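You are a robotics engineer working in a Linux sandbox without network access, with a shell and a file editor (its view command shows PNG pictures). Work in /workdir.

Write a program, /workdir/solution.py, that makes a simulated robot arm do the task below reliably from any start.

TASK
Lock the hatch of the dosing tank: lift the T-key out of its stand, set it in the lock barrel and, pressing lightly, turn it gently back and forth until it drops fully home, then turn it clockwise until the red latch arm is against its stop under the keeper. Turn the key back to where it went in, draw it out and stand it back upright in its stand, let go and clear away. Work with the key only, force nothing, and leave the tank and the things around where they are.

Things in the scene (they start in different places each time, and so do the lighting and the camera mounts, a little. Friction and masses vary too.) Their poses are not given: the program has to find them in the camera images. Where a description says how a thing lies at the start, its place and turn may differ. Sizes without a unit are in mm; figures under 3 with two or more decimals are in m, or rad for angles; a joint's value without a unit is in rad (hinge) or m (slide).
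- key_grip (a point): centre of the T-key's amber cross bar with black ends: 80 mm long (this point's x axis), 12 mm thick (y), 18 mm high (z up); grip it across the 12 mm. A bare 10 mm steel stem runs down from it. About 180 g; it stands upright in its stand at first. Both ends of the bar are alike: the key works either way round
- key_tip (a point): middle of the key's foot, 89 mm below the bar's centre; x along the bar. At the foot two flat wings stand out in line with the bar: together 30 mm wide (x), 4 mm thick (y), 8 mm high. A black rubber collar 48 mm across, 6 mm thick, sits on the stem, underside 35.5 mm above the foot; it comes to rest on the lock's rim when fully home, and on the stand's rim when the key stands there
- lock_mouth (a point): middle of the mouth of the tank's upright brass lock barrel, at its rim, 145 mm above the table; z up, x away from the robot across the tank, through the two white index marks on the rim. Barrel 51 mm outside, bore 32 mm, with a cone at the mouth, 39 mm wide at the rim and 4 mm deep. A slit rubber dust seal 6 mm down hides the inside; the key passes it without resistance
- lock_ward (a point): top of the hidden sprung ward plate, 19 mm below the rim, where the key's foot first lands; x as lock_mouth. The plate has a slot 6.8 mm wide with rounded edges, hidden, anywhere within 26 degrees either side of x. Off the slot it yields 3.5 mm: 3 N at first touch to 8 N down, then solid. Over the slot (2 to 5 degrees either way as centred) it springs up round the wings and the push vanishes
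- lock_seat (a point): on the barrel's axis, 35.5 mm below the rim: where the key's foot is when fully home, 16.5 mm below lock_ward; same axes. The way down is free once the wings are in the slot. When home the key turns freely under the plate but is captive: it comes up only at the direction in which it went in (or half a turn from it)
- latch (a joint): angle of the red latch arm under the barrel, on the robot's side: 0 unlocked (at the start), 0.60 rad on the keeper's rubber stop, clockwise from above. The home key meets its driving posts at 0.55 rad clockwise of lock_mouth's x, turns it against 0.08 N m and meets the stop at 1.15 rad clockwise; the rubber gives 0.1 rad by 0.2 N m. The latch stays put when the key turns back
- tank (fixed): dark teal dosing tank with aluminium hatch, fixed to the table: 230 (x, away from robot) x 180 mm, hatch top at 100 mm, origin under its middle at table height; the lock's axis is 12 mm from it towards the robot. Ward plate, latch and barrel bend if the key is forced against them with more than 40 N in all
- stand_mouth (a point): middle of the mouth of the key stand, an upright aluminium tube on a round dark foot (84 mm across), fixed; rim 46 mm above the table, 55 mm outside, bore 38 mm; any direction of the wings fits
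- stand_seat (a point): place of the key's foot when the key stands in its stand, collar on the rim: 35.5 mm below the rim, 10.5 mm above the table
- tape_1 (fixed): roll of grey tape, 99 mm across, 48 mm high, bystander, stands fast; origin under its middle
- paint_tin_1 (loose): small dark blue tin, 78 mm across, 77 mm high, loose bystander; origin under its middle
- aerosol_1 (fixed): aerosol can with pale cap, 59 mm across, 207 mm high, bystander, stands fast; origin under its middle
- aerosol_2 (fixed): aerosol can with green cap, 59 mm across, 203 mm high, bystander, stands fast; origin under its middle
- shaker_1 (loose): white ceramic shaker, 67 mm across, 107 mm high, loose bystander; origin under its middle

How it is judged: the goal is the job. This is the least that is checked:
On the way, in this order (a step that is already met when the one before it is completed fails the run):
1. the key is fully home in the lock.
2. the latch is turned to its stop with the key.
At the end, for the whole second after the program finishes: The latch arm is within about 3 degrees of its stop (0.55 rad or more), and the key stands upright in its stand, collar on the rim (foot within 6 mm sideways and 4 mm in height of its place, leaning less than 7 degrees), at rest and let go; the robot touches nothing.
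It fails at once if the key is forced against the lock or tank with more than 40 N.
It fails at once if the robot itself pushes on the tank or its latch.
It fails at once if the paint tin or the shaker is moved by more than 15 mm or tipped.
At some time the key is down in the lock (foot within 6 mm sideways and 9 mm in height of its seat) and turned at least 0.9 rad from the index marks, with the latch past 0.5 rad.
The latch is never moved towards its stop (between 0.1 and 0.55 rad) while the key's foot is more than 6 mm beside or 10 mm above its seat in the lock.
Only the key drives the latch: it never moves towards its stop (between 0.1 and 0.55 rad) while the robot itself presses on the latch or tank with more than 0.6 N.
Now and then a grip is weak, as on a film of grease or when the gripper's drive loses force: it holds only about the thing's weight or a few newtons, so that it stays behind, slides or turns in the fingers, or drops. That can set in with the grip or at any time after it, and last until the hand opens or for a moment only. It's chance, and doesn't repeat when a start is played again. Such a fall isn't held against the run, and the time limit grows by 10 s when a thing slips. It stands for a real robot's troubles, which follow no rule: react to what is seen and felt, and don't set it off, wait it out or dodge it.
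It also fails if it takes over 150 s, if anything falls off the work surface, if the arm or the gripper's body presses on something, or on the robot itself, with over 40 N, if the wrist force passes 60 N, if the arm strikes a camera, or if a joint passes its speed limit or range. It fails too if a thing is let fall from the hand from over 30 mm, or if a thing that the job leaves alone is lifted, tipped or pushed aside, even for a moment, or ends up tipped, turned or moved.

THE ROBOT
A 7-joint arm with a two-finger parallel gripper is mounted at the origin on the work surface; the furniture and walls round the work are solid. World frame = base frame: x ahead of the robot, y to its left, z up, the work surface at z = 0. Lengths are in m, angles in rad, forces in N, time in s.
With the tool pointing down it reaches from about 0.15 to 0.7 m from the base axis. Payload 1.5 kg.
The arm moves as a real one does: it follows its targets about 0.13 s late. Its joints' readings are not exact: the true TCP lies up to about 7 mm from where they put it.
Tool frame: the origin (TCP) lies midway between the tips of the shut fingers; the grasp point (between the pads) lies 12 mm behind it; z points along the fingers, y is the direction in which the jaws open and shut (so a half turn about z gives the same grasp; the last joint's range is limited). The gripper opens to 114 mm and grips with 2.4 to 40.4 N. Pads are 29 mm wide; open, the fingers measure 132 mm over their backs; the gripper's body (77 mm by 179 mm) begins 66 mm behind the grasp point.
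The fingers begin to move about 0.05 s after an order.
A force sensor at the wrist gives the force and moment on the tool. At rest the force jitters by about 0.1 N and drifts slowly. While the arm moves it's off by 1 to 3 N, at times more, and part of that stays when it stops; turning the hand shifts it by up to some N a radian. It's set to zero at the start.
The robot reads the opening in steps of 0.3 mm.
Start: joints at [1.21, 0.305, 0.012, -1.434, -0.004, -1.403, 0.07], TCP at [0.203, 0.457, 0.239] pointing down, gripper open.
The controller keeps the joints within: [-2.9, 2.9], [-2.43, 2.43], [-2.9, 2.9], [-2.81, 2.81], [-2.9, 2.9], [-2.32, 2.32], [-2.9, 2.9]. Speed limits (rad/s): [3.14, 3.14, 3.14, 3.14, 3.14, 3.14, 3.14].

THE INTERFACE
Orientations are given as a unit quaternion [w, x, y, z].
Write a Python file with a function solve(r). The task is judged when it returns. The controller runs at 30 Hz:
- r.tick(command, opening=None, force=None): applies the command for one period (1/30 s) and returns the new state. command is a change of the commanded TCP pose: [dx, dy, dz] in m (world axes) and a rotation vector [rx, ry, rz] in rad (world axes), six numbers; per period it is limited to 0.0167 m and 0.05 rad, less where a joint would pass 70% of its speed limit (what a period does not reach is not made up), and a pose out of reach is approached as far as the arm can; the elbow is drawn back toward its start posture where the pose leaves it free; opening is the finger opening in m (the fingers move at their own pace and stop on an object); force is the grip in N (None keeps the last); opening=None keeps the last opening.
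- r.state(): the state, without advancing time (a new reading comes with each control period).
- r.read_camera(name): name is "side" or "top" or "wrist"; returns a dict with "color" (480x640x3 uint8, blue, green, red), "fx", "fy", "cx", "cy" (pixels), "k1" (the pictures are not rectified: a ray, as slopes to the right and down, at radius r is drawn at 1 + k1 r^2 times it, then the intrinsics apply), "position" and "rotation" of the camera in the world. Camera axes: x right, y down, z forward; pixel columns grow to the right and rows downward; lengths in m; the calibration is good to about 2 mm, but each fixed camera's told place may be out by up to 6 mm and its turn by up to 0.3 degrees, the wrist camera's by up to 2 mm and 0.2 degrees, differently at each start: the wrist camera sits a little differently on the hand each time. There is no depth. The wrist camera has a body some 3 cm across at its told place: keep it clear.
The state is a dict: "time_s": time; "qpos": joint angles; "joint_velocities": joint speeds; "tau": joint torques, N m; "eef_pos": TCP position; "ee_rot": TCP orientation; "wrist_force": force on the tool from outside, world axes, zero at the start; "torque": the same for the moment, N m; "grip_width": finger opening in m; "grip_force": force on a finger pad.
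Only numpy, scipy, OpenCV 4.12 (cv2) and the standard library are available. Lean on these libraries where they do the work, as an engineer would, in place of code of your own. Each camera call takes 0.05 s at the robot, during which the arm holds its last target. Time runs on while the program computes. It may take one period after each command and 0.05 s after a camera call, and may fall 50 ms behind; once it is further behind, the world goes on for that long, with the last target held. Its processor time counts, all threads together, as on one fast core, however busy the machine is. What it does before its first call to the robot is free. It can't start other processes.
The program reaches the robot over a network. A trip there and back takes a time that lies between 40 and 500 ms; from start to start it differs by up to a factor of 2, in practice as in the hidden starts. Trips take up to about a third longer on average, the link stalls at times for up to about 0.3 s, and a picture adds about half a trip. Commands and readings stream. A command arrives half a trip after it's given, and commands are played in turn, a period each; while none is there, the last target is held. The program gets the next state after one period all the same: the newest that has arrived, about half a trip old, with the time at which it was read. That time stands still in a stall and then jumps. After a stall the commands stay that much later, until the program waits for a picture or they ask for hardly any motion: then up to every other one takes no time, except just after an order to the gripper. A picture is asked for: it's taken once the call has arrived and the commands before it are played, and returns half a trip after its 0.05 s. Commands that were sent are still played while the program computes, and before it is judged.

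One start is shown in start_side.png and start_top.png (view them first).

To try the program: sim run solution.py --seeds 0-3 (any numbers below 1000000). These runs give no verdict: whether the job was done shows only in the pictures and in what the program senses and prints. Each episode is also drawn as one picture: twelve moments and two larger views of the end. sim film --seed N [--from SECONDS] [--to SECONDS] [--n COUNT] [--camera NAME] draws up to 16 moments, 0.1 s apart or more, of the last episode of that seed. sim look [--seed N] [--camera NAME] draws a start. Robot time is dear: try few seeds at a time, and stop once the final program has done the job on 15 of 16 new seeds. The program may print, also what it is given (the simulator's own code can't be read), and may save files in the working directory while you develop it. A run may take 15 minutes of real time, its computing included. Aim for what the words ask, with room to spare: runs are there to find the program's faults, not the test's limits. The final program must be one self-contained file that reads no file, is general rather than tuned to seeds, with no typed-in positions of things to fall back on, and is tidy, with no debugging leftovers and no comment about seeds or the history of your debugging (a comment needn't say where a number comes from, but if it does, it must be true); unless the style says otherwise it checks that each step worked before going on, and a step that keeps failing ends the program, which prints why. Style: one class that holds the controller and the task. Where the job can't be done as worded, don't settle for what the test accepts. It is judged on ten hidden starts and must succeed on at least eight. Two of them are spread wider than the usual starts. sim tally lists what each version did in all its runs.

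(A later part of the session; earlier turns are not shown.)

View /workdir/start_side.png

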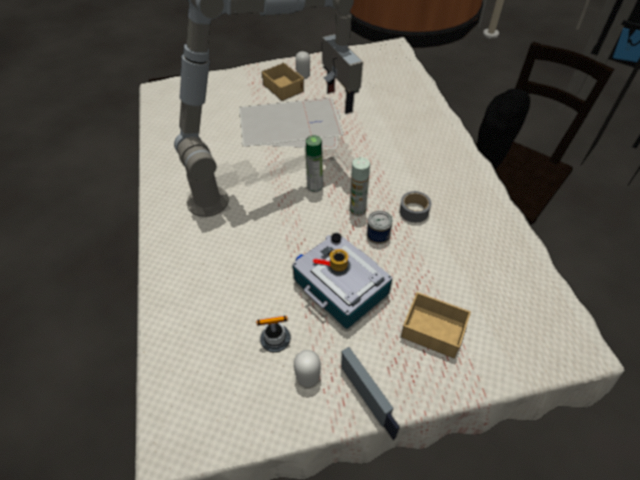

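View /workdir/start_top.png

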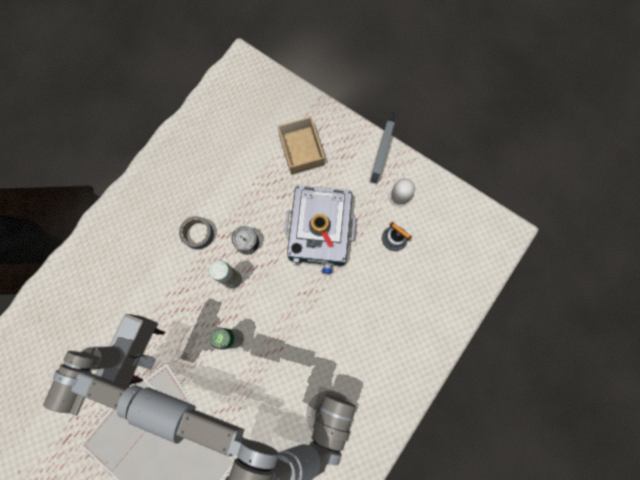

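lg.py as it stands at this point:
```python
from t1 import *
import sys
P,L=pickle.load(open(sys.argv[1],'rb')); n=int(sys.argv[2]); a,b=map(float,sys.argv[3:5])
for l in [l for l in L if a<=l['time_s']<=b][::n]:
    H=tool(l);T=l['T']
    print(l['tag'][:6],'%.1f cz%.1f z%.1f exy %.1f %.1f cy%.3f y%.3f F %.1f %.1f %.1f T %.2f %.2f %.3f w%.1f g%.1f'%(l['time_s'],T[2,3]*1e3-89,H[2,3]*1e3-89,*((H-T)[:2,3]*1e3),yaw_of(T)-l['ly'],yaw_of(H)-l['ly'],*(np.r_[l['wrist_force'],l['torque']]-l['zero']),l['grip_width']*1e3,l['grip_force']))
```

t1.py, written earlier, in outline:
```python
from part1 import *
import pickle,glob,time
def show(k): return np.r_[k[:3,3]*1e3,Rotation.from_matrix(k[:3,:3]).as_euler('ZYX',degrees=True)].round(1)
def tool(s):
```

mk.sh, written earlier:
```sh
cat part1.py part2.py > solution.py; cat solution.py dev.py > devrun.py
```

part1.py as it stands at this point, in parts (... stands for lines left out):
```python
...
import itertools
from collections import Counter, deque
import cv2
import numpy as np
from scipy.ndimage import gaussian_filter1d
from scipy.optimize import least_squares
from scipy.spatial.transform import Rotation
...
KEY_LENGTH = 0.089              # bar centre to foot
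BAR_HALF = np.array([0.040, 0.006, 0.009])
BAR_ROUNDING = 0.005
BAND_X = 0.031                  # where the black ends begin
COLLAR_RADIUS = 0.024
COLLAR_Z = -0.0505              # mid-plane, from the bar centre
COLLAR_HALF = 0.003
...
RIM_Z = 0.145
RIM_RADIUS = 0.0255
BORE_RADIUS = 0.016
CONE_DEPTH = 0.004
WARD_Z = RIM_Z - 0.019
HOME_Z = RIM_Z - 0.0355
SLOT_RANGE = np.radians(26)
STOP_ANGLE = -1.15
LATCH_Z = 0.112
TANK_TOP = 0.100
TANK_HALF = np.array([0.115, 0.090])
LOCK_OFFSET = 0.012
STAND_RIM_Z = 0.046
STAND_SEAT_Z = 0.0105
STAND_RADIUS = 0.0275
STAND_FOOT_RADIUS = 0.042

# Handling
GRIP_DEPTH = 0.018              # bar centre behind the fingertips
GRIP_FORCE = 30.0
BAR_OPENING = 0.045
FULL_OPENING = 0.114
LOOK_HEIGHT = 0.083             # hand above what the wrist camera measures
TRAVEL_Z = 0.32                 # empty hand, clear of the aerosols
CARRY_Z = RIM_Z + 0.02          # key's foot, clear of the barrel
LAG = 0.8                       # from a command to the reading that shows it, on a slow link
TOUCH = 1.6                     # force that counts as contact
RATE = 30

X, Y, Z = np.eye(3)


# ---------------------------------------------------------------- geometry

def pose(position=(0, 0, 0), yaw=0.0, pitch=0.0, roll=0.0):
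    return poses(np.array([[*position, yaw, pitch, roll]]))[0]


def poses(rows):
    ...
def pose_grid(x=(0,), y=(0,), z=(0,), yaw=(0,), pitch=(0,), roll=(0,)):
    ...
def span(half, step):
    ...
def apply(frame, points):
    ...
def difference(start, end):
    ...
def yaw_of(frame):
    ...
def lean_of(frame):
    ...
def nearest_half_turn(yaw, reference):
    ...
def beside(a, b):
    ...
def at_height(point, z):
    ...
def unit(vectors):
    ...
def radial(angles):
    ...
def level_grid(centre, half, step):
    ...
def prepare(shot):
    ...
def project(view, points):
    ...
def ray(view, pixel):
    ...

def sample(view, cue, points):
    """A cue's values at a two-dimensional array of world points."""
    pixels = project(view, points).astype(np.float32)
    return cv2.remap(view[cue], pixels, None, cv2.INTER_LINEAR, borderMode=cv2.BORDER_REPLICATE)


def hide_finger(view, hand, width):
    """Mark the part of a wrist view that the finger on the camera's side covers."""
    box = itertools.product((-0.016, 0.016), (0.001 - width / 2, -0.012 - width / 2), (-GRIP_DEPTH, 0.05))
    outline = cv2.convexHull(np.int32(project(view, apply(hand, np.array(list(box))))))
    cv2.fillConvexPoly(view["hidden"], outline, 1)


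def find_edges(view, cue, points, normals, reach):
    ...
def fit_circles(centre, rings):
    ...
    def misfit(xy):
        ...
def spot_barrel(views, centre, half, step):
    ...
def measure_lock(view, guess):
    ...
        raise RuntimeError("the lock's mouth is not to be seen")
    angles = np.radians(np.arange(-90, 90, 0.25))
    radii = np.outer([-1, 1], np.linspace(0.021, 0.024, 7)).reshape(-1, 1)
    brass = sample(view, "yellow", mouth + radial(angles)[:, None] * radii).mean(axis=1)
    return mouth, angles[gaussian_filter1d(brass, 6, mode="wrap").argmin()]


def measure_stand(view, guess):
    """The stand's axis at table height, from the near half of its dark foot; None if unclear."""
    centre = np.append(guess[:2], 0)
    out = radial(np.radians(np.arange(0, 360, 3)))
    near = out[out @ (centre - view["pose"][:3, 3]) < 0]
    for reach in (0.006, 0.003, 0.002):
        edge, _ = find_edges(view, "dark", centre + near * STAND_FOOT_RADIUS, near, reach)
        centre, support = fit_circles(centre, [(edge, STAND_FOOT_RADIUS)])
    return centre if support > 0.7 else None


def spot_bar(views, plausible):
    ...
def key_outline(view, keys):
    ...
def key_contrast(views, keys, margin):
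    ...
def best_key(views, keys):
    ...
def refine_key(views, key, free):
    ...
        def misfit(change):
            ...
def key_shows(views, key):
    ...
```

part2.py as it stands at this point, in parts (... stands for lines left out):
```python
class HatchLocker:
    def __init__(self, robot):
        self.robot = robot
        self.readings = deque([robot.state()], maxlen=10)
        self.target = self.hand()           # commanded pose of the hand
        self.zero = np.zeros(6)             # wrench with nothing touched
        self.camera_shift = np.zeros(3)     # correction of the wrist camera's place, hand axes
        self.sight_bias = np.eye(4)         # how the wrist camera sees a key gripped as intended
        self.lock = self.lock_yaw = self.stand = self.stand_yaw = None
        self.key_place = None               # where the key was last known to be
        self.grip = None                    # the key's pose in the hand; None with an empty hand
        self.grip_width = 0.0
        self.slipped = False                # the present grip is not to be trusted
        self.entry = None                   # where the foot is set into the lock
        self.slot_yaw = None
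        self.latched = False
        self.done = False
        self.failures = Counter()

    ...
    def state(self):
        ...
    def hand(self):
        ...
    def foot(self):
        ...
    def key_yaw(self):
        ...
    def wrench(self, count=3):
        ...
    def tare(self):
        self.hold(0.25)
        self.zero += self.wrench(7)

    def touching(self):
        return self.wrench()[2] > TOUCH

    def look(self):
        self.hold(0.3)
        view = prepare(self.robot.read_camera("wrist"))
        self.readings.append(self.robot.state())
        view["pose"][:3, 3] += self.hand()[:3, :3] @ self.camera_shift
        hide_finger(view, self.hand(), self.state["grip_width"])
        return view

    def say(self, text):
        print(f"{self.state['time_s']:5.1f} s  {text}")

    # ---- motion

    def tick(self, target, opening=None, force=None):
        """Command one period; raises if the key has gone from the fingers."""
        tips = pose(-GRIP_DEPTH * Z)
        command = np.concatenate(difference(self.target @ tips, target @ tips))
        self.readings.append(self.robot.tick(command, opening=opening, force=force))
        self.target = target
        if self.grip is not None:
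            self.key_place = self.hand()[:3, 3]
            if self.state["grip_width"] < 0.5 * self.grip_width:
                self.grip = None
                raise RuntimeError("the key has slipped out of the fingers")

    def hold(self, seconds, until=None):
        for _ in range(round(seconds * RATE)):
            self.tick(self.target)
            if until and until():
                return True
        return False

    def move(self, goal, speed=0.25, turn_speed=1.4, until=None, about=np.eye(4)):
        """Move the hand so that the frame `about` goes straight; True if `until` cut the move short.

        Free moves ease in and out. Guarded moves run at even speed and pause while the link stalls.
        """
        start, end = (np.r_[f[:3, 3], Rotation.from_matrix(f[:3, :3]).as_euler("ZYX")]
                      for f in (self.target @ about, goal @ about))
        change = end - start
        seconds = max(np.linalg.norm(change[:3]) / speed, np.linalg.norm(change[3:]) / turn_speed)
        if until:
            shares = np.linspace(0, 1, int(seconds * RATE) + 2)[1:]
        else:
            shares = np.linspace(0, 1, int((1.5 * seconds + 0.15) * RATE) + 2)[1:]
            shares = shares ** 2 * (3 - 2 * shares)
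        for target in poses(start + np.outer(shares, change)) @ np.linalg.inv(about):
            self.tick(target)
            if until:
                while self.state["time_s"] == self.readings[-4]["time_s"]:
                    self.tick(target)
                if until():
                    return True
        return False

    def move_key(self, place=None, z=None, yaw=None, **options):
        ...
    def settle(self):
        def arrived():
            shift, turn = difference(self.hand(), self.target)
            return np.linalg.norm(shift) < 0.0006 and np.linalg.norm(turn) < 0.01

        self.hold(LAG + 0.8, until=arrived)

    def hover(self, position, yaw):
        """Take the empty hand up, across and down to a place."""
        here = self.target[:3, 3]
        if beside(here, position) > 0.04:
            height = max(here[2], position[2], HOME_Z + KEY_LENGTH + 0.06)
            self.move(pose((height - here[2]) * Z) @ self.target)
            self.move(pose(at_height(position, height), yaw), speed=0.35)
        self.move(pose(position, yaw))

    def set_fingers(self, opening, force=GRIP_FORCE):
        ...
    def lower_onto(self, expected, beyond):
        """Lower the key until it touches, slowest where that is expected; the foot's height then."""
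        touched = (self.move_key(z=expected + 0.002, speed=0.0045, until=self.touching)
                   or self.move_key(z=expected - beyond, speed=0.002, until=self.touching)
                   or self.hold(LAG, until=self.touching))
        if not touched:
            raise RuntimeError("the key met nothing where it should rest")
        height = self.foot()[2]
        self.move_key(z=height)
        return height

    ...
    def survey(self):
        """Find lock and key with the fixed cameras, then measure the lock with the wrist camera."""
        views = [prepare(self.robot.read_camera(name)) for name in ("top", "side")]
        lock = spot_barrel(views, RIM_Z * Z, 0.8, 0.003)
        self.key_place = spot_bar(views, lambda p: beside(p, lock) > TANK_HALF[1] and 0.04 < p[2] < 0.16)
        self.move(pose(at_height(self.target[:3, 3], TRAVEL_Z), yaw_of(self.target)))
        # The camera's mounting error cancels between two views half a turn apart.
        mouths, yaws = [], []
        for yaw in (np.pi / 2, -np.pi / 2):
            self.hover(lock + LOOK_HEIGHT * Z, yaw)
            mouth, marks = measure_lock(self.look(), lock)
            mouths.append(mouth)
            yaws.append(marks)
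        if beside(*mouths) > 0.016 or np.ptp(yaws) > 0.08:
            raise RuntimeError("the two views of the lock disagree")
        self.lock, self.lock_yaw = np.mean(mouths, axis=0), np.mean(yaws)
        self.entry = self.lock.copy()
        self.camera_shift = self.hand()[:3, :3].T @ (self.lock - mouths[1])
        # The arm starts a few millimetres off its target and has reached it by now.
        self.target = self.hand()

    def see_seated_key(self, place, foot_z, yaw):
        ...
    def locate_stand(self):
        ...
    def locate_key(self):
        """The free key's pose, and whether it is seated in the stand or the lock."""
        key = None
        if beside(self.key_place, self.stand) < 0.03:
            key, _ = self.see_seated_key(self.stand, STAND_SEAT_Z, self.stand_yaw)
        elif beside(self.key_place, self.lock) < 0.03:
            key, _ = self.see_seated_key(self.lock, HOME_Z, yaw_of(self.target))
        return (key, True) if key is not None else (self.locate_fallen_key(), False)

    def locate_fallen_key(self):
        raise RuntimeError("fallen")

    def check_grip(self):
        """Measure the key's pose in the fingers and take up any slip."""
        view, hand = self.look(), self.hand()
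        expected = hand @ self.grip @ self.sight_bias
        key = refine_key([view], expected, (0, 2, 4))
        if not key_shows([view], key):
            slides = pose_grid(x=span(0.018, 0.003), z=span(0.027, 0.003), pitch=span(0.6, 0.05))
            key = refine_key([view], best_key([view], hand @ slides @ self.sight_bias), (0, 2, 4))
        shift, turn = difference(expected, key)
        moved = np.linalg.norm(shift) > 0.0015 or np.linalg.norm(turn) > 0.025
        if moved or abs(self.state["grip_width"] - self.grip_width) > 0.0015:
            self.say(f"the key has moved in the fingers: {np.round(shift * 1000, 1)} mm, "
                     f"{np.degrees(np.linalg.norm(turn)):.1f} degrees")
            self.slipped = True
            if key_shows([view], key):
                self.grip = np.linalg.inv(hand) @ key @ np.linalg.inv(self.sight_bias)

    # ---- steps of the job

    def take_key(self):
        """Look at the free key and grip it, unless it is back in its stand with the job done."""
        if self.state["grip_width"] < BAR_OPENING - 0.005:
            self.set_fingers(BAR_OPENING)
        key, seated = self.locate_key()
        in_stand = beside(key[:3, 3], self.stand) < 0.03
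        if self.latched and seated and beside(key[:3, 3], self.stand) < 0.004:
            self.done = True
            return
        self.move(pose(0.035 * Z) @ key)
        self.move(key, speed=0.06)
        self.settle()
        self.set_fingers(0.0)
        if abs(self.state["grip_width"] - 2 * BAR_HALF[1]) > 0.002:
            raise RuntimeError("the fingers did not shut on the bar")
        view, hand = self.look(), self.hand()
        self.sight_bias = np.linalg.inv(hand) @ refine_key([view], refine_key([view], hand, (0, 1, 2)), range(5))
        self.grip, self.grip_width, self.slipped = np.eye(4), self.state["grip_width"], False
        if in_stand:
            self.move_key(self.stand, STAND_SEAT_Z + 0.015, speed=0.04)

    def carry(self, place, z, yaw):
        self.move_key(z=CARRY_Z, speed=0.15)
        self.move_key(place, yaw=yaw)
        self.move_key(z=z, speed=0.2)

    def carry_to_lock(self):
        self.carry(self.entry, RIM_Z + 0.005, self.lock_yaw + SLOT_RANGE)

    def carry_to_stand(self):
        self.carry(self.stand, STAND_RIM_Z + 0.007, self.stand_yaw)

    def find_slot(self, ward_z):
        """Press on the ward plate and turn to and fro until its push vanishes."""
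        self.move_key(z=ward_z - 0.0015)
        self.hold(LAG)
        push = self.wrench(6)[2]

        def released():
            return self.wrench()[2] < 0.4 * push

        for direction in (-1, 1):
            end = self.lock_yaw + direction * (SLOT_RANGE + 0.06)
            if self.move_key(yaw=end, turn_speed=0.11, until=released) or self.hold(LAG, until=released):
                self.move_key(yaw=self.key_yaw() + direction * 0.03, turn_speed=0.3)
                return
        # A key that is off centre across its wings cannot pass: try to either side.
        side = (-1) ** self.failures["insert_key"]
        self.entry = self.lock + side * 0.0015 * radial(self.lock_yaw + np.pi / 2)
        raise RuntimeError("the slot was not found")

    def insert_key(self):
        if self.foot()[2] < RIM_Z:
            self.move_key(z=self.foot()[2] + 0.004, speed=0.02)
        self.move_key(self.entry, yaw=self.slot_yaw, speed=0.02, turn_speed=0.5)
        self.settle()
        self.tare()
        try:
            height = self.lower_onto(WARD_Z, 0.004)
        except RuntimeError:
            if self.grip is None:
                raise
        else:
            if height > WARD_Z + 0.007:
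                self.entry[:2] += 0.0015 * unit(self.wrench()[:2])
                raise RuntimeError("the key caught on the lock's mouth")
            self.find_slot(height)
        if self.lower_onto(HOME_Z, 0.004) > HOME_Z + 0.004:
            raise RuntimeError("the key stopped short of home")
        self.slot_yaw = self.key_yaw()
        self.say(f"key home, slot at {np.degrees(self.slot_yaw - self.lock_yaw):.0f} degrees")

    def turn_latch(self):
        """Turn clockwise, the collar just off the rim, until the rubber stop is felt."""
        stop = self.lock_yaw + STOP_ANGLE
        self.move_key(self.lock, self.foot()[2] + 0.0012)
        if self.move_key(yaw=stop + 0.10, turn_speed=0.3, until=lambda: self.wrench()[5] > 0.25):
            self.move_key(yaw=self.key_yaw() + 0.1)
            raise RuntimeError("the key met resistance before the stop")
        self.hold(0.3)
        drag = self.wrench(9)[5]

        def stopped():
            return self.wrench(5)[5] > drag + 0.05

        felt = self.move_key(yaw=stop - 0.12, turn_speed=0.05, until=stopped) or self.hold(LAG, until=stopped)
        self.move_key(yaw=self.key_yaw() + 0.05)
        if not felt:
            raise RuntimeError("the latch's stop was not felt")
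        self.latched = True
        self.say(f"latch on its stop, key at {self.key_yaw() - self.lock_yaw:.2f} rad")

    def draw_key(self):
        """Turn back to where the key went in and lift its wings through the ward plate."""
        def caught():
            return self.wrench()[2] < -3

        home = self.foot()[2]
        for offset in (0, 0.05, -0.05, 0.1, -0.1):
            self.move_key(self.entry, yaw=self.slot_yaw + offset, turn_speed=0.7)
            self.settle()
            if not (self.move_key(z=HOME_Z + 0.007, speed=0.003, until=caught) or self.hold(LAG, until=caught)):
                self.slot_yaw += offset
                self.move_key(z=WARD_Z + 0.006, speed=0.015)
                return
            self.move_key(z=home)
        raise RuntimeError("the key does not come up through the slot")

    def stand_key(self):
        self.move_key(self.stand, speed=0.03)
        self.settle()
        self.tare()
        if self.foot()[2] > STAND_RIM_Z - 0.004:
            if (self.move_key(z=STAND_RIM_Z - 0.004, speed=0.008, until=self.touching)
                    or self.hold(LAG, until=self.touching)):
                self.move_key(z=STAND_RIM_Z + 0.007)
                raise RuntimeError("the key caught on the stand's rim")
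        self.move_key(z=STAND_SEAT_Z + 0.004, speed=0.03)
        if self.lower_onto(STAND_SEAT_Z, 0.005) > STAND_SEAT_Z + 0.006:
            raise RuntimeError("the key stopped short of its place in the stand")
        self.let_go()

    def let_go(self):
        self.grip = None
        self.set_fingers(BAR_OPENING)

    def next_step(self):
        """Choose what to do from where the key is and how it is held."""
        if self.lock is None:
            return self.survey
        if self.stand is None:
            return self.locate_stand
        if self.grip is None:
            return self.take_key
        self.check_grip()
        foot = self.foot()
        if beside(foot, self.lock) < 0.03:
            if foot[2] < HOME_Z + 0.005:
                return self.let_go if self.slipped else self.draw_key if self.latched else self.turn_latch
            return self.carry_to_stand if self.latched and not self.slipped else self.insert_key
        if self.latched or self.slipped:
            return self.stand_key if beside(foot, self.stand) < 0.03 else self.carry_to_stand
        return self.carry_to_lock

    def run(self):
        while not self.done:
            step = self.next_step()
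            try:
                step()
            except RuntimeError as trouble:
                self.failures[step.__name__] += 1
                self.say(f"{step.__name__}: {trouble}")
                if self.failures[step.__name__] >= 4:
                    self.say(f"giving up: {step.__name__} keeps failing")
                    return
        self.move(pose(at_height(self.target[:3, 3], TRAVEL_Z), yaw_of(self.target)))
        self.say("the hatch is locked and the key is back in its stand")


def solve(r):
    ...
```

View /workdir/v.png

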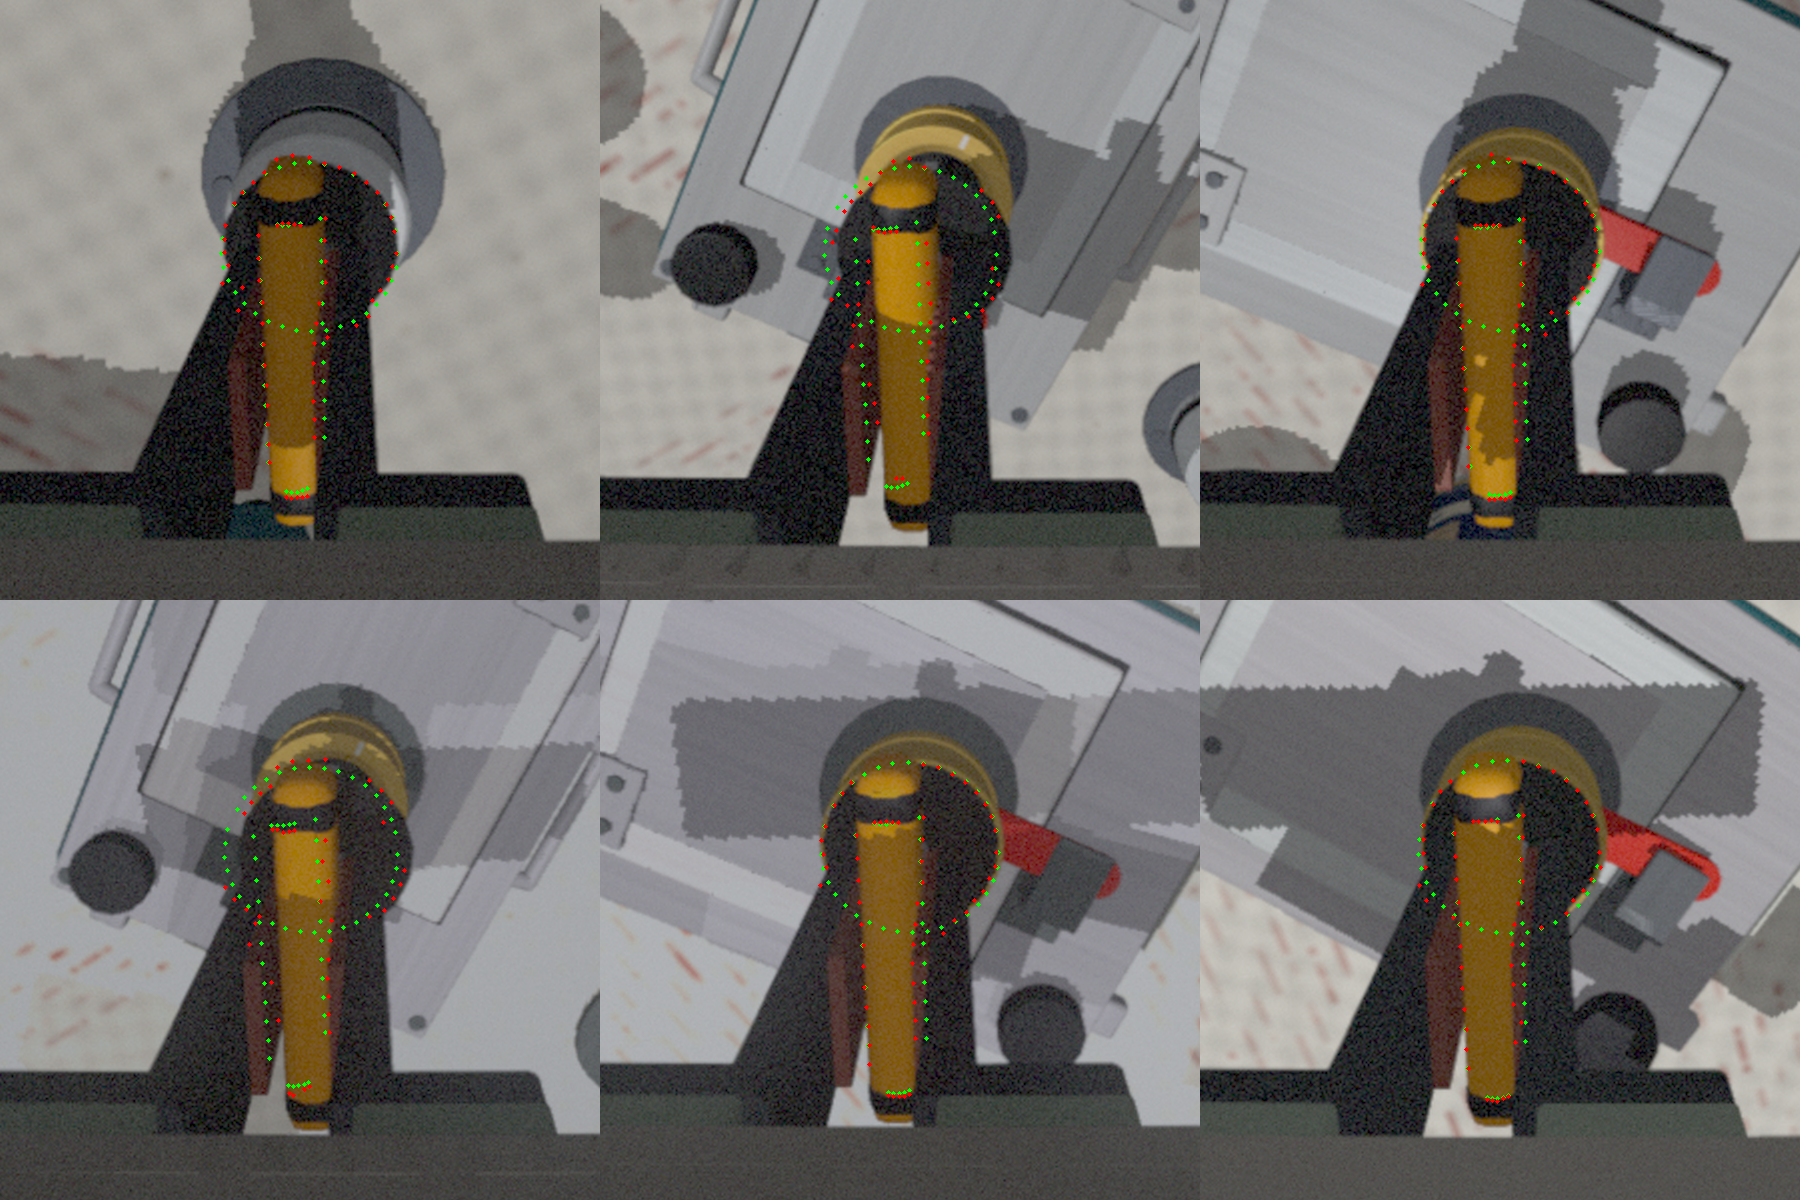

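```bash
cd /workdir; python3 lg.py d/r_541_31.pkl 4 79.3 81.5; cat > t2.py <<'E'
from t1 import *
def latch(v,lock,ly,z,r0,r1):
    an=np.arange(-.4,1.1,.005); red=sample(v,'red',at_height(lock,z)+radial(ly+np.pi+.6-an)[:,None]*np.linspace(r0,r1,5)[:,None]).mean(1)
    m=red>.5*red.max(); return '%.3f(w%.2f m%.2f)'%(an[m].mean(),m.sum()*.005,red.max())
for f in glob.glob('d/r_*'):
    P,L=pickle.load(open(f,'rb')); lock,ly=P[-1]['lock'],P[-1]['ly']
    for i,p in enumerate(P):
        if p['tag'] in('survey','turn_latch'):
            v=prepare(p); lk=measure_lock(v,lock)[0] if i<2 else lock
            for z in (.108,.112): print(f,p['tag'],z,*[latch(v,lk,ly,z,r,r+.002) for r in (.038,.042,.058,.061,.064)])
E
python3 t2.py
```

```text
turn_l 79.3 cz110.0 z109.2 exy -0.3 0.2 cy-1.137 y-1.106 F 0.2 1.9 -0.7 T 0.42 -0.01 0.067 w11.7 g30.0
turn_l 79.5 cz110.0 z109.2 exy -0.4 0.2 cy-1.143 y-1.113 F 0.0 2.4 -1.3 T 0.45 -0.06 0.086 w11.7 g30.0
turn_l 79.6 cz110.0 z109.3 exy -0.4 0.2 cy-1.150 y-1.119 F 0.4 2.2 -1.2 T 0.45 -0.09 0.083 w11.7 g30.0
turn_l 79.7 cz110.0 z109.4 exy -0.4 0.2 cy-1.157 y-1.127 F 0.3 2.2 -1.4 T 0.48 -0.10 0.099 w11.7 g30.0
turn_l 79.8 cz110.0 z109.5 exy -0.4 0.2 cy-1.163 y-1.133 F 0.4 2.1 -1.6 T 0.50 -0.12 0.080 w11.7 g30.0
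turn_l 80.0 cz110.0 z109.6 exy -0.5 0.2 cy-1.170 y-1.140 F 0.3 2.1 -1.7 T 0.49 -0.12 0.070 w11.7 g30.0
turn_l 80.1 cz110.0 z109.6 exy -0.5 0.2 cy-1.177 y-1.146 F 0.5 2.4 -1.4 T 0.51 -0.14 0.068 w11.7 g30.0
turn_l 80.3 cz110.0 z109.6 exy -0.5 0.1 cy-1.183 y-1.153 F 0.2 2.1 -1.2 T 0.53 -0.14 0.069 w11.7 g30.0
turn_l 80.4 cz110.0 z109.6 exy -0.5 0.1 cy-1.190 y-1.160 F 0.3 2.3 -1.3 T 0.55 -0.14 0.083 w11.7 g30.0
turn_l 80.5 cz110.0 z109.6 exy -0.5 0.1 cy-1.197 y-1.166 F 0.5 2.4 -1.3 T 0.54 -0.16 0.105 w11.7 g30.0
turn_l 80.6 cz110.0 z109.6 exy -0.5 0.1 cy-1.203 y-1.170 F 0.5 2.6 -1.2 T 0.55 -0.15 0.160 w11.7 g30.0
turn_l 80.8 cz110.0 z109.6 exy -0.5 0.1 cy-1.179 y-1.177 F 0.6 2.4 -1.0 T 0.56 -0.16 0.220 w11.7 g30.1
turn_l 80.9 cz110.0 z109.6 exy -0.5 0.1 cy-1.126 y-1.182 F 0.6 2.2 -1.1 T 0.55 -0.18 0.298 w11.7 g30.1
turn_l 81.1 cz110.0 z109.6 exy -0.5 0.1 cy-1.122 y-1.189 F 0.5 2.2 -0.9 T 0.55 -0.18 0.373 w11.7 g30.1
turn_l 81.2 cz110.0 z109.6 exy -0.6 0.0 cy-1.122 y-1.196 F 0.5 2.2 -0.8 T 0.51 -0.15 0.435 w11.7 g30.1
d/r_541_31.pkl survey 0.108 0.038(w0.37 m0.70) 0.023(w0.36 m0.71) 0.015(w0.27 m0.70) 0.015(w0.26 m0.69) 0.015(w0.24 m0.69)
d/r_541_31.pkl survey 0.112 0.053(w0.39 m0.71) 0.053(w0.36 m0.70) 0.033(w0.26 m0.71) 0.030(w0.24 m0.72) 0.030(w0.21 m0.67)
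d/r_541_31.pkl survey 0.108 -0.030(w0.41 m0.54) -0.027(w0.37 m0.56) -0.022(w0.27 m0.58) -0.020(w0.26 m0.58) -0.020(w0.24 m0.59)
d/r_541_31.pkl survey 0.112 -0.057(w0.40 m0.54) -0.050(w0.36 m0.56) -0.040(w0.27 m0.58) -0.035(w0.26 m0.58) -0.032(w0.24 m0.59)
d/r_541_31.pkl turn_latch 0.108 0.570(w0.42 m0.55) 0.580(w0.39 m0.56) 0.438(w0.01 m0.02) 0.448(w0.01 m0.02) 0.453(w0.01 m0.01)
d/r_541_31.pkl turn_latch 0.112 0.538(w0.41 m0.55) 0.550(w0.39 m0.56) 0.415(w0.01 m0.02) 0.425(w0.01 m0.03) nan(w0.00 m-0.01)
d/r_545_-57.pkl survey 0.108 0.013(w0.40 m0.51) 0.015(w0.36 m0.51) 0.010(w0.27 m0.53) 0.010(w0.24 m0.55) 0.010(w0.24 m0.53)
d/r_545_-57.pkl survey 0.112 0.038(w0.39 m0.51) 0.040(w0.35 m0.51) 0.028(w0.26 m0.54) 0.028(w0.24 m0.54) 0.025(w0.21 m0.54)
d/r_545_-57.pkl survey 0.108 -0.025(w0.41 m0.47) -0.022(w0.36 m0.48) -0.017(w0.27 m0.49) -0.017(w0.25 m0.50) -0.015(w0.24 m0.48)
d/r_545_-57.pkl survey 0.112 -0.050(w0.40 m0.47) -0.045(w0.35 m0.48) -0.035(w0.27 m0.49) -0.032(w0.25 m0.50) -0.030(w0.24 m0.48)
d/r_545_-57.pkl turn_latch 0.108 0.578(w0.40 m0.56) 0.583(w0.38 m0.54) 0.448(w0.01 m0.01) nan(w0.00 m-0.01) nan(w0.00 m-0.02)
d/r_545_-57.pkl turn_latch 0.112 0.543(w0.40 m0.55) 0.550(w0.38 m0.54) 0.428(w0.01 m0.01) nan(w0.00 m-0.02) 0.603(w0.08 m0.04)
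d/r_558_-45.pkl survey 0.108 0.118(w0.19 m0.54) 0.010(w0.36 m0.60) 0.005(w0.27 m0.64) 0.008(w0.25 m0.67) 0.005(w0.24 m0.64)
d/r_558_-45.pkl survey 0.112 0.045(w0.36 m0.57) 0.030(w0.36 m0.60) 0.020(w0.27 m0.65) 0.020(w0.24 m0.64) 0.018(w0.22 m0.66)
d/r_558_-45.pkl survey 0.108 -0.035(w0.41 m0.54) -0.030(w0.36 m0.57) -0.025(w0.29 m0.55) -0.020(w0.27 m0.53) -0.022(w0.25 m0.53)
d/r_558_-45.pkl survey 0.112 -0.057(w0.40 m0.55) -0.052(w0.36 m0.57) -0.037(w0.28 m0.55) -0.035(w0.27 m0.53) -0.037(w0.25 m0.53)
d/r_558_-45.pkl turn_latch 0.108 0.483(w0.41 m0.61) 0.490(w0.40 m0.61) 0.398(w0.08 m0.63) 0.403(w0.08 m0.61) 0.413(w0.08 m0.62)
d/r_558_-45.pkl turn_latch 0.112 0.448(w0.41 m0.62) 0.463(w0.39 m0.62) 0.375(w0.09 m0.64) 0.383(w0.08 m0.62) 0.398(w0.08 m0.62)
/workdir/t2.py:4: RuntimeWarning: Mean of empty slice.
  m=red>.5*red.max(); return '%.3f(w%.2f m%.2f)'%(an[m].mean(),m.sum()*.005,red.max())
numpy/_core/_methods.py:144: RuntimeWarning: invalid value encountered in scalar divide
  ret = ret.dtype.type(ret / rcount)
```

```bash
cd /workdir; python3 - <<'E'
import re
s=open('part1.py').read()
s=s.replace("LATCH_Z = 0.112","LATCH_TRAVEL = 0.60\nLATCH_Z = 0.105")
s=s.replace('''def measure_stand(''','''def measure_latch(view, lock, lock_yaw):
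    """The latch's angle, from the red between barrel and keeper; None if that is not in full view."""
    angles = np.arange(-0.4, 1.1, 0.005)
    arms = radial(lock_yaw + np.pi + LATCH_TRAVEL - angles)[:, None] * np.linspace(0.040, 0.043, 5)[:, None]
    red = sample(view, "red", at_height(lock, LATCH_Z) + arms).mean(axis=1)
    covered = angles[red > max(0.15, red.max() / 2)]
    return covered.mean() if covered.size and 0.32 < np.ptp(covered) < 0.45 else None


def measure_stand(''')
s=s.replace("BAR_OPENING = 0.045\n","FINGER_ROOM = 0.03              # opening beyond the gripped width\n")
s=s.replace("X, Y, Z = np.eye(3)","""X, Y, Z = np.eye(3)
SIDE_SLIPS = (0, 2, 4)          # which of x, y, z, yaw, pitch, roll a key held across its bar can slip in
END_SLIPS = (1, 2, 5)           # the same for a key held by the bar's ends""")
open('part1.py','w').write(s)

s=open('part2.py').read()
def sub(name,new):
    global s
    m=re.search(r'    def %s\(.*?(?=\n    def |\n    # ----|\n    @|\n\ndef )'%name,s,re.S); s=s[:m.start()]+new.strip('\n')+'\n'+s[m.end():]
s=s.replace("""        self.camera_shift = np.zeros(3) ""","""        self.camera_mount = None            # the wrist camera's told pose in the hand
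        self.camera_shift = np.zeros(3) """)
s=s.replace("        self.slipped = False                #","        self.regrip_due = False             #").replace("self.slipped","self.regrip_due")
sub('look','''
    def look(self):
        """A wrist view, with the hand's pose at the moment it was taken."""
        self.hold(0.4)
        view = prepare(self.robot.read_camera("wrist"))
        self.readings.append(self.robot.state())
        if self.camera_mount is None:
            self.camera_mount = np.linalg.inv(self.hand()) @ view["pose"]
        view["hand"] = view["pose"] @ np.linalg.inv(self.camera_mount)
        view["pose"][:3, 3] += view["hand"][:3, :3] @ self.camera_shift
        hide_finger(view, self.state["grip_width"])
        return view
''')
sub('tick','''
    def tick(self, target, opening=None, force=None):
        """Command one period and watch the grip; raises if the key leaves or twists in the fingers."""
        tips = pose(-GRIP_DEPTH * Z)
        command = np.concatenate(difference(self.target @ tips, target @ tips))
        self.readings.append(self.robot.tick(command, opening=opening, force=force))
        self.target = target
        if self.grip is None:
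            return
        self.key_place = self.hand()[:3, 3]
        if self.state["grip_width"] < 0.5 * self.grip_width:
            self.grip = None
            raise RuntimeError("the key has slipped out of the fingers")
        if self.state["grip_width"] > self.grip_width + 0.0012 and not self.regrip_due:
            self.regrip_due = True
            raise RuntimeError("the key is twisting the fingers apart")
''')
s=s.replace("""        change = end - start
""","""        change = end - start
        # Turn the way that keeps the hand's yaw within half a turn, and so the last joint in its range.
        change[3] += 2 * np.pi * round((yaw_of(goal) - yaw_of(self.target) - change[3]) / (2 * np.pi))
""")
s=s.replace("""the foot's height then.\"\"\"""","""the foot's height, or None.\"\"\"""").replace("""            raise RuntimeError("the key met nothing where it should rest")""","            return None")
s=s.replace("""        lock = spot_barrel(views, RIM_Z""","""        self.look()     # with the arm at rest, this gives the camera's mount
        lock = spot_barrel(views, RIM_Z""")
s=s.replace("""            self.move(pose((height - here[2]) * Z) @ self.target)
""","""            self.rise_to(height)
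""")
s=s.replace('''    def hover(''','''    def rise_to(self, height):
        self.move(pose(max(height - self.target[2, 3], 0) * Z) @ self.target)

    def hover(''')
s=s.replace("""speed=0.35)
        self.move(pose(position, yaw))""","""speed=0.35)
        else:
            self.rise_to(position[2])
        self.move(pose(position, yaw))""")
s=s.replace("self.move(pose(at_height(self.target[:3, 3], TRAVEL_Z), yaw_of(self.target)))","self.rise_to(TRAVEL_Z)")
sub('locate_fallen_key','''
    def locate_fallen_key(self):
        """The key's pose however it lies: spotted from high up, then measured in two close views."""
        def plausible(point):
            return -0.02 < point[2] < 0.24 and (beside(point, self.lock) > 0.03 or point[2] > RIM_Z + 0.015)

        def look_from(position, yaw):
            self.hover(position, yaw)
            return self.look()

        self.rise_to(TRAVEL_Z)
        self.tick(self.target, FULL_OPENING)
        yaw = np.arctan2(self.key_place[1], self.key_place[0]) + 0.4 * (self.failures["take_key"] % 3)
        above, step = at_height(self.key_place, TRAVEL_Z) - 0.05 * radial(yaw), 0.06 * radial(yaw + np.pi / 2)
        bar = spot_bar([look_from(above + side * step, yaw) for side in (-1, 1)], plausible)
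        above = at_height(bar, max(bar[2] + LOOK_HEIGHT, RIM_Z + 0.045))
        views = [look_from(above, yaw + turn) for turn in (0.8, -0.8)]
        self.key_place = spot_bar(views, lambda point: np.linalg.norm(point - bar) < 0.04)
        bars = pose(self.key_place) @ pose_grid(yaw=span(np.pi / 2, 0.05), pitch=span(1.2, 0.06))
        key = bars[(key_contrast(views, bars, 0.003) @ [2, 1, 0]).argmax()]
        for _ in range(2):
            key = refine_key(views, best_key(views, key @ pose_grid(roll=span(np.pi, 0.04))), range(6))
        if not key_shows(views, key):
            raise RuntimeError("cannot make out how the key lies")
        return key
''')
sub('check_grip','''
    def check_grip(self):
        """Measure the key's pose in the fingers and take up any slip."""
        view = self.look()
        hand, by_ends = view["hand"], self.grip_width > BAR_HALF[0]
        free = END_SLIPS if by_ends else SIDE_SLIPS
        expected = hand @ self.grip @ self.sight_bias
        key = refine_key([view], expected, free)
        if by_ends or not key_shows([view], key) or np.linalg.norm(difference(expected, key)[0]) > 0.0015:
            slips = (pose_grid(x=span(0.012, 0.003), z=span(0.009, 0.003), pitch=span(2.2, 0.05)) if by_ends else
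                     pose_grid(x=span(0.018, 0.003), z=span(0.027, 0.003), pitch=span(0.6, 0.05)))
            pivot = pose(self.grip[:3, 3])
            guesses = hand @ pivot @ slips @ np.linalg.inv(pivot) @ self.grip @ self.sight_bias
            key = best_key([view], np.array([key, refine_key([view], best_key([view], guesses), free)]))
        shift, turn = map(np.linalg.norm, difference(expected, key))
        if not key_shows([view], key):
            self.say("the key does not show clearly in the fingers")
            self.regrip_due = True
        elif shift > 0.002 or turn > 0.03:
            self.say(f"the key has moved in the fingers by {shift * 1000:.1f} mm and {np.degrees(turn):.1f} degrees")
            self.grip = np.linalg.inv(hand) @ key @ np.linalg.inv(self.sight_bias)
            self.regrip_due = True

    def clearance(self, hand, opening):
        """How far the open hand and its camera would be above table, tank, barrel and stand."""
        pads = itertools.product(span(0.0145, 0.0145), (opening / 2, opening / 2 + 0.012), [-GRIP_DEPTH])
        body = itertools.product(span(0.042, 0.021), np.linspace(0, 0.095, 6), [0.078 - GRIP_DEPTH])
        half = np.array([*pads, *body])
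        points = apply(hand, np.vstack([half, half * [1, -1, 1], self.camera_mount[:3, 3] + 0.03 * (X - Z)]))
        on_tank = apply(np.linalg.inv(pose(self.lock, self.lock_yaw)), points)[:, :2]
        from_stand = np.linalg.norm((points - self.stand)[:, :2], axis=1)
        floor = np.select([np.linalg.norm(on_tank, axis=1) < RIM_RADIUS + 0.005,
                           np.all(np.abs(on_tank - [LOCK_OFFSET, 0]) < TANK_HALF + 0.004, axis=1),
                           from_stand < STAND_RADIUS + 0.003],
                          [RIM_Z, TANK_TOP + 0.002, STAND_RIM_Z])
        return np.min(points[:, 2] - floor)

    def plan_pickup(self, key):
        """Hand pose, key pose (it has two) and gripped width for a key that leans or lies."""
        by_ends = lean_of(key) > 0.9
        width = 2 * BAR_HALF[0 if by_ends else 1]
        bearing = np.arctan2(key[1, 3], key[0, 3])
        plans = []
        for twin in key @ pose_grid(yaw=(0, np.pi)):
            for hand in twin @ pose_grid(yaw=[np.pi / 2 if by_ends else 0], pitch=span(2.6, 0.04)):
                twist = abs(yaw_of(hand) - bearing)
                if lean_of(hand) > 0.9 or twist > 2.0:
                    continue
                for shallower in np.arange(0.004, 0.0155, 0.001):
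                    trial = hand @ pose(shallower * Z)
                    if self.clearance(trial, width + 0.02) > 0.001:
                        plans.append((100 * shallower + lean_of(hand) + 0.1 * twist, trial, twin))
                        break
        if not plans:
            raise RuntimeError("there is no room to grip the key where it lies")
        return *min(plans, key=lambda plan: plan[0])[1:], width
''')
sub('take_key','''
    def shut_on(self, width, force=GRIP_FORCE):
        self.settle()
        self.set_fingers(0.0, force)
        if abs(self.state["grip_width"] - width) > 0.003 or self.state["grip_force"] < force / 2:
            self.let_go()
            raise RuntimeError("the fingers did not get a firm grip on the bar")
        self.grip_width, self.regrip_due = self.state["grip_width"], False

    def take_key(self):
        """Look at the free key and grip it, unless it is back in its stand with the job done."""
        opening = 2 * BAR_HALF[1] + FINGER_ROOM
        if self.state["grip_width"] < opening - 0.005:
            self.set_fingers(opening)
        key, seated = self.locate_key()
        if not seated:
            return self.pick_up(key)
        if self.latched and beside(key[:3, 3], self.stand) < 0.0045:
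            self.done = True
            return
        self.tick(self.target, opening)
        self.move(pose(0.035 * Z) @ key)
        self.move(key, speed=0.06)
        self.shut_on(2 * BAR_HALF[1])
        view = self.look()
        seen = refine_key([view], refine_key([view], view["hand"], range(3)), range(5))
        if not key_shows([view], seen):
            self.let_go()
            raise RuntimeError("the key is not where it should be in the fingers")
        self.grip, self.sight_bias = np.eye(4), np.linalg.inv(view["hand"]) @ seen
        if beside(key[:3, 3], self.stand) < 0.03:
            self.move_key(self.stand, STAND_SEAT_Z + 0.015, speed=0.04)

    def pick_up(self, key):
        """Grip a key that leans or lies and bring it upright in the hand."""
        hand, key, width = self.plan_pickup(pose(-self.sight_bias[2, 3] * Z) @ key)
        self.tick(self.target, width + 0.02)
        self.move(pose(self.target[:3, 3], yaw_of(hand)))
        approach = hand @ pose(0.035 * Z)
        self.move(pose(max(self.target[2, 3] - approach[2, 3], 0) * Z) @ approach, turn_speed=0.8)
        self.move(approach, speed=0.15)
        self.settle()
        self.tare()
        if self.move(hand, speed=0.012, until=self.bumped) or self.hold(LAG, until=self.bumped):
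            self.move(self.hand() @ pose(0.001 * Z))
        self.shut_on(width)
        self.grip = np.linalg.inv(self.hand()) @ key
        foot = self.foot()
        if width < BAR_HALF[0] and beside(foot, self.lock) < BORE_RADIUS:
            self.move_key(self.lock, foot[2] + 0.006, speed=0.02, turn_speed=0.4)
            return
        self.regrip_due = True
        self.move(pose(0.11 * Z) @ self.target, speed=0.1)
        if width > BAR_HALF[0]:
            # Held lightly by the bar's ends, the key swings foot down by its own weight.
            self.move(pose(self.target[:3, 3], yaw_of(self.target)), turn_speed=0.6)
            self.set_fingers(0.0, SWING_FORCE)
            self.hold(1.5)
            self.set_fingers(0.0)
''')
s=s.replace('''    def look(self)''','''    def bumped(self):
        return np.linalg.norm(self.wrench()[:3]) > 2 * TOUCH

    def look(self)''')
s=s.replace("self.carry(self.stand, STAND_RIM_Z + 0.007, self.stand_yaw)","self.carry(self.stand, STAND_RIM_Z + 0.007, self.stand_yaw + yaw_of(self.grip))")
sub('insert_key','''
    def insert_key(self):
        if self.foot()[2] < RIM_Z:
            self.move_key(z=max(self.foot()[2], WARD_Z) + 0.004, speed=0.01)
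        first_try = self.lock_yaw + SLOT_RANGE if self.slot_yaw is None else self.slot_yaw
        self.move_key(self.entry, yaw=nearest_half_turn(first_try, self.lock_yaw), speed=0.02, turn_speed=0.7)
        self.settle()
        self.tare()
        height = self.lower_onto(WARD_Z, 0.004)
        if height is not None:
            if height > WARD_Z + 0.007:
                self.entry[:2] += 0.0015 * unit(self.wrench()[:2])
                self.move_key(z=height + 0.004, speed=0.02)
                raise RuntimeError("the key caught on the lock's mouth")
            self.find_slot(height)
        height = self.lower_onto(HOME_Z, 0.005)
        if height is None or height > HOME_Z + 0.004:
            raise RuntimeError("the collar did not come to rest on the rim")
        self.slot_yaw, self.home_z = self.key_yaw(), height
        self.say(f"key home, slot at {np.degrees(self.slot_yaw - self.lock_yaw):.0f} degrees")
''')
s=s.replace("yaw=nearest_half_turn(first_try, self.lock_yaw)","yaw=first_try")
s=s.replace("""                self.move_key(yaw=self.key_yaw() + direction * 0.03, turn_speed=0.3)
""","""                self.slot_yaw = self.key_yaw() + direction * 0.04
                self.move_key(yaw=self.slot_yaw, turn_speed=0.3)
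""")
s=s.replace("        self.slot_yaw = None\n","        self.slot_yaw = None\n        self.home_z = HOME_Z                # the foot's height at home, as felt\n")
sub('turn_latch','''
    def turn_latch(self):
        """Turn clockwise, the collar just off the rim so that it does not rub, until the stop is felt."""
        self.move_key(self.lock, self.home_z + 0.0035, speed=0.02)
        self.hold(2.5, until=lambda: self.foot()[2] > self.home_z + 0.0006)
        self.move_key(z=self.home_z + 0.0018)
        self.tare()
        stop = self.lock_yaw + STOP_ANGLE
        if self.move_key(yaw=stop + 0.06, turn_speed=0.35, until=lambda: self.wrench()[5] > 0.25):
            self.move_key(yaw=self.key_yaw() + 0.1)
            raise RuntimeError("the key met resistance before the stop")
        limit = max(self.wrench(9)[5], LATCH_TORQUE) + 0.045

        def stopped():
            return self.wrench(4)[5] > limit and self.key_yaw() < stop + 0.025

        felt = (self.move_key(yaw=stop + 0.01, turn_speed=0.05, until=stopped)
                or self.move_key(yaw=stop - 0.08, turn_speed=0.011, until=stopped))
        reached = self.key_yaw()
        self.move_key(yaw=reached + 0.05)
        angle = measure_latch(self.look(), self.lock, self.lock_yaw)
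        self.latched = felt if angle is None else angle > LATCH_TRAVEL - (0.04 if felt else 0.01)
        if not self.latched:
            self.regrip_due = True
            raise RuntimeError("the latch did not reach its stop")
        seen = "hidden" if angle is None else f"seen at {angle:.2f} rad"
        self.say(f"latch on its stop: {seen}, key turned {self.lock_yaw - reached:.2f} rad")
''')
s=s.replace("        home = self.foot()[2]\n","").replace("self.move_key(self.entry, yaw=self.slot_yaw + offset, turn_speed=0.7)\n            self.settle()","self.move_key(self.entry, self.home_z + 0.0018, self.slot_yaw + offset, turn_speed=0.8)\n            self.settle()\n            self.tare()").replace("self.move_key(z=home)","self.move_key(z=self.home_z + 0.0018)").replace("z=HOME_Z + 0.007, speed=0.003, until=caught) or self","z=self.home_z + 0.007, speed=0.003, until=caught)\n                    or self")
s=s.replace('''        self.move_key(self.lock, self.home_z + 0.0035, speed=0.02)
        self.hold(2.5, until=lambda: self.foot()[2] > self.home_z + 0.0006)
        self.move_key(z=self.home_z + 0.0018)
        self.tare()
''','''        self.ease_collar()
        self.tare()
''').replace('''    def turn_latch(self):
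        """Turn clockwise, the collar just off the rim so that it does not rub, until the stop is felt."""''','''    def ease_collar(self):
        """Hold the home key's collar just off the rim, so that it turns without rubbing."""
        def lifted():
            return self.foot()[2] > self.home_z + 0.001

        if not lifted():
            self.move_key(self.lock, self.home_z + 0.0035, speed=0.02)
            self.hold(2.5, until=lifted)
        self.move_key(self.lock, self.home_z + 0.002)

    def turn_latch(self):
        """Turn clockwise until the stop is felt, and look at the latch."""''')
s=s.replace("            self.move_key(self.entry, self.home_z + 0.0018, self.slot_yaw + offset,","            self.ease_collar()\n            self.move_key(self.entry, yaw=self.slot_yaw + offset,").replace("self.move_key(z=self.home_z + 0.0018)","self.move_key(z=self.home_z + 0.002)")
s=s.replace("""        if self.lower_onto(STAND_SEAT_Z, 0.005) > STAND_SEAT_Z + 0.006:
            raise RuntimeError("the key stopped short of its place in the stand")""","""        height = self.lower_onto(STAND_SEAT_Z, 0.008)
        if height is None or height > STAND_SEAT_Z + 0.01:
            raise RuntimeError("the collar did not come to rest on the stand")""")
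s=s.replace("""        self.move_key(z=STAND_SEAT_Z + 0.004, speed=0.03)
""","""        self.move_key(z=STAND_SEAT_Z + 0.004, speed=0.03)
        self.hold(LAG)
""")
s=s.replace("self.set_fingers(BAR_OPENING)","self.set_fingers(min(self.state[\"grip_width\"] + FINGER_ROOM, FULL_OPENING))")
s=s.replace("""        self.check_grip()
        foot = self.foot()""","""        foot = self.foot()""")
sub('run','''
    def attempt(self, step):
        """Run a step; False once it has failed too often."""
        try:
            step()
        except RuntimeError as trouble:
            self.failures[step.__name__] += 1
            self.say(f"{step.__name__}: {trouble}")
        return self.failures[step.__name__] < MAX_FAILURES

    def run(self):
        while not self.done:
            if not (self.attempt(self.next_step()) and (self.grip is None or self.attempt(self.check_grip))):
                return self.say("giving up: that step keeps failing")
            if self.state["time_s"] > GIVE_UP_TIME:
                return self.say("giving up: out of time")
        self.rise_to(TRAVEL_Z)
        self.say("the hatch is locked and the key is back in its stand")
''')
open('part2.py','w').write(s)
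s=open('part1.py').read()
s=s.replace("def hide_finger(view, hand, width)","def hide_finger(view, width)").replace("apply(hand, np.array(list(box)))",'apply(view["hand"], np.array(list(box)))')
s=s.replace("RATE = 30\n","RATE = 30\nMAX_FAILURES = 4\nGIVE_UP_TIME = 170\n").replace("GRIP_FORCE = 30.0\n","GRIP_FORCE = 30.0\nSWING_FORCE = 3.0\n").replace("LATCH_Z =","LATCH_TORQUE = 0.08\nLATCH_Z =")
open('part1.py','w').write(s)
E
sh mk.sh; sim run devrun.py --seeds 3,5,6,7
```

```text
seed 3: ran (86.86 s, 0.63 s of it while the program computed)
  peaks (forces smoothed over 0.04 s; joint_speed as a share of its limit): {'wrist_N': 5.83, 'joint_speed': 0.52}
  printed:
     19.7 s  DEV key [ 489.1 -307.7   99.5   68.8    0.     0. ] off stand 1.3
     24.2 s  DEV grip force 17.0 in take_key
     24.6 s  DEV grip force 30.0 in take_key
     44.3 s  key home, slot at 26 degrees
     57.6 s  latch on its stop: seen at 0.60 rad, key turned 1.17 rad
     83.9 s  DEV key [ 489.8 -307.9   99.5   69.2    0.     0. ] off stand 0.5
     85.0 s  the hatch is locked and the key is back in its stand
    d/r_558_-46.pkl yaw 0.02 stand [ 0.4903 -0.3078  0.    ] shift [ 1.4804 -1.5095 -0.0205] bias [ 0.6 -0.1  3.1  0.3  0.  -0. ]
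    survey@0 locate_stand@13 take_key@16 carry_to_lock@26 insert_key@31 turn_latch@45 draw_key@59 carry_to_stand@69 stand_key@73 take_key@82
seed 5: ran (91.12 s, 0.64 s of it while the program computed)
  peaks (forces smoothed over 0.04 s; joint_speed as a share of its limit): {'wrist_N': 7.46, 'joint_speed': 0.42}
  printed:
     18.2 s  DEV key [ 483.5 -403.8   99.5  -11.1    0.     0. ] off stand 4.3
     47.0 s  key home, slot at 15 degrees
     60.0 s  latch on its stop: seen at 0.61 rad, key turned 1.18 rad
     88.2 s  DEV key [ 486.5 -400.8   99.5  -11.3    0.     0. ] off stand 0.1
     89.4 s  the hatch is locked and the key is back in its stand
    d/r_506_-4.pkl yaw -0.09 stand [ 0.4866 -0.4008  0.    ] shift [-0.8147 -0.894   0.0047] bias [ 0.3  0.1  1.5  0.4 -0.7 -0. ]
    survey@0 locate_stand@12 take_key@16 carry_to_lock@24 insert_key@30 turn_latch@48 draw_key@61 carry_to_stand@71 stand_key@76 take_key@86
seed 6: ran (9.19 s, 0.38 s of it while the program computed)
  peaks (forces smoothed over 0.04 s; joint_speed as a share of its limit): {'wrist_N': 0.5, 'joint_speed': 0.0}
  printed:
      1.7 s  survey: the key is not to be seen
      3.7 s  survey: the key is not to be seen
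      5.7 s  survey: the key is not to be seen
      7.7 s  survey: the key is not to be seen
      7.7 s  giving up: that step keeps failing
    d/r_none.pkl yaw 0.00 stand None shift [0. 0. 0.] bias [0. 0. 0. 0. 0. 0.]
    survey@0 survey@2 survey@4 survey@6
seed 7: ran (88.51 s, 0.73 s of it while the program computed)
  peaks (forces smoothed over 0.04 s; joint_speed as a share of its limit): {'wrist_N': 6.76, 'joint_speed': 0.51}
  printed:
     17.9 s  DEV key [ 457.5 -251.4   99.5   31.7    0.     0. ] off stand 1.4
     49.5 s  key home, slot at -19 degrees
     60.5 s  latch on its stop: seen at 0.60 rad, key turned 1.18 rad
     85.6 s  DEV key [ 459.3 -251.7   99.5   31.3    0.     0. ] off stand 0.5
     86.8 s  the hatch is locked and the key is back in its stand
    d/r_569_46.pkl yaw -0.12 stand [ 0.4589 -0.2519  0.    ] shift [ 1.7041 -1.9321 -0.024 ] bias [ 1.   0.   2.9  0.4 -0.5 -0. ]
    survey@0 locate_stand@12 take_key@15 carry_to_lock@24 insert_key@29 turn_latch@51 draw_key@62 carry_to_stand@71 stand_key@75 take_key@84
seed 3 drawn, picture: /workdir/pics/film_16_3.png
seed 5 drawn, picture: /workdir/pics/film_16_5.png
seed 6 drawn, picture: /workdir/pics/film_16_6.png
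seed 7 drawn, picture: /workdir/pics/film_16_7.png
4 run
```

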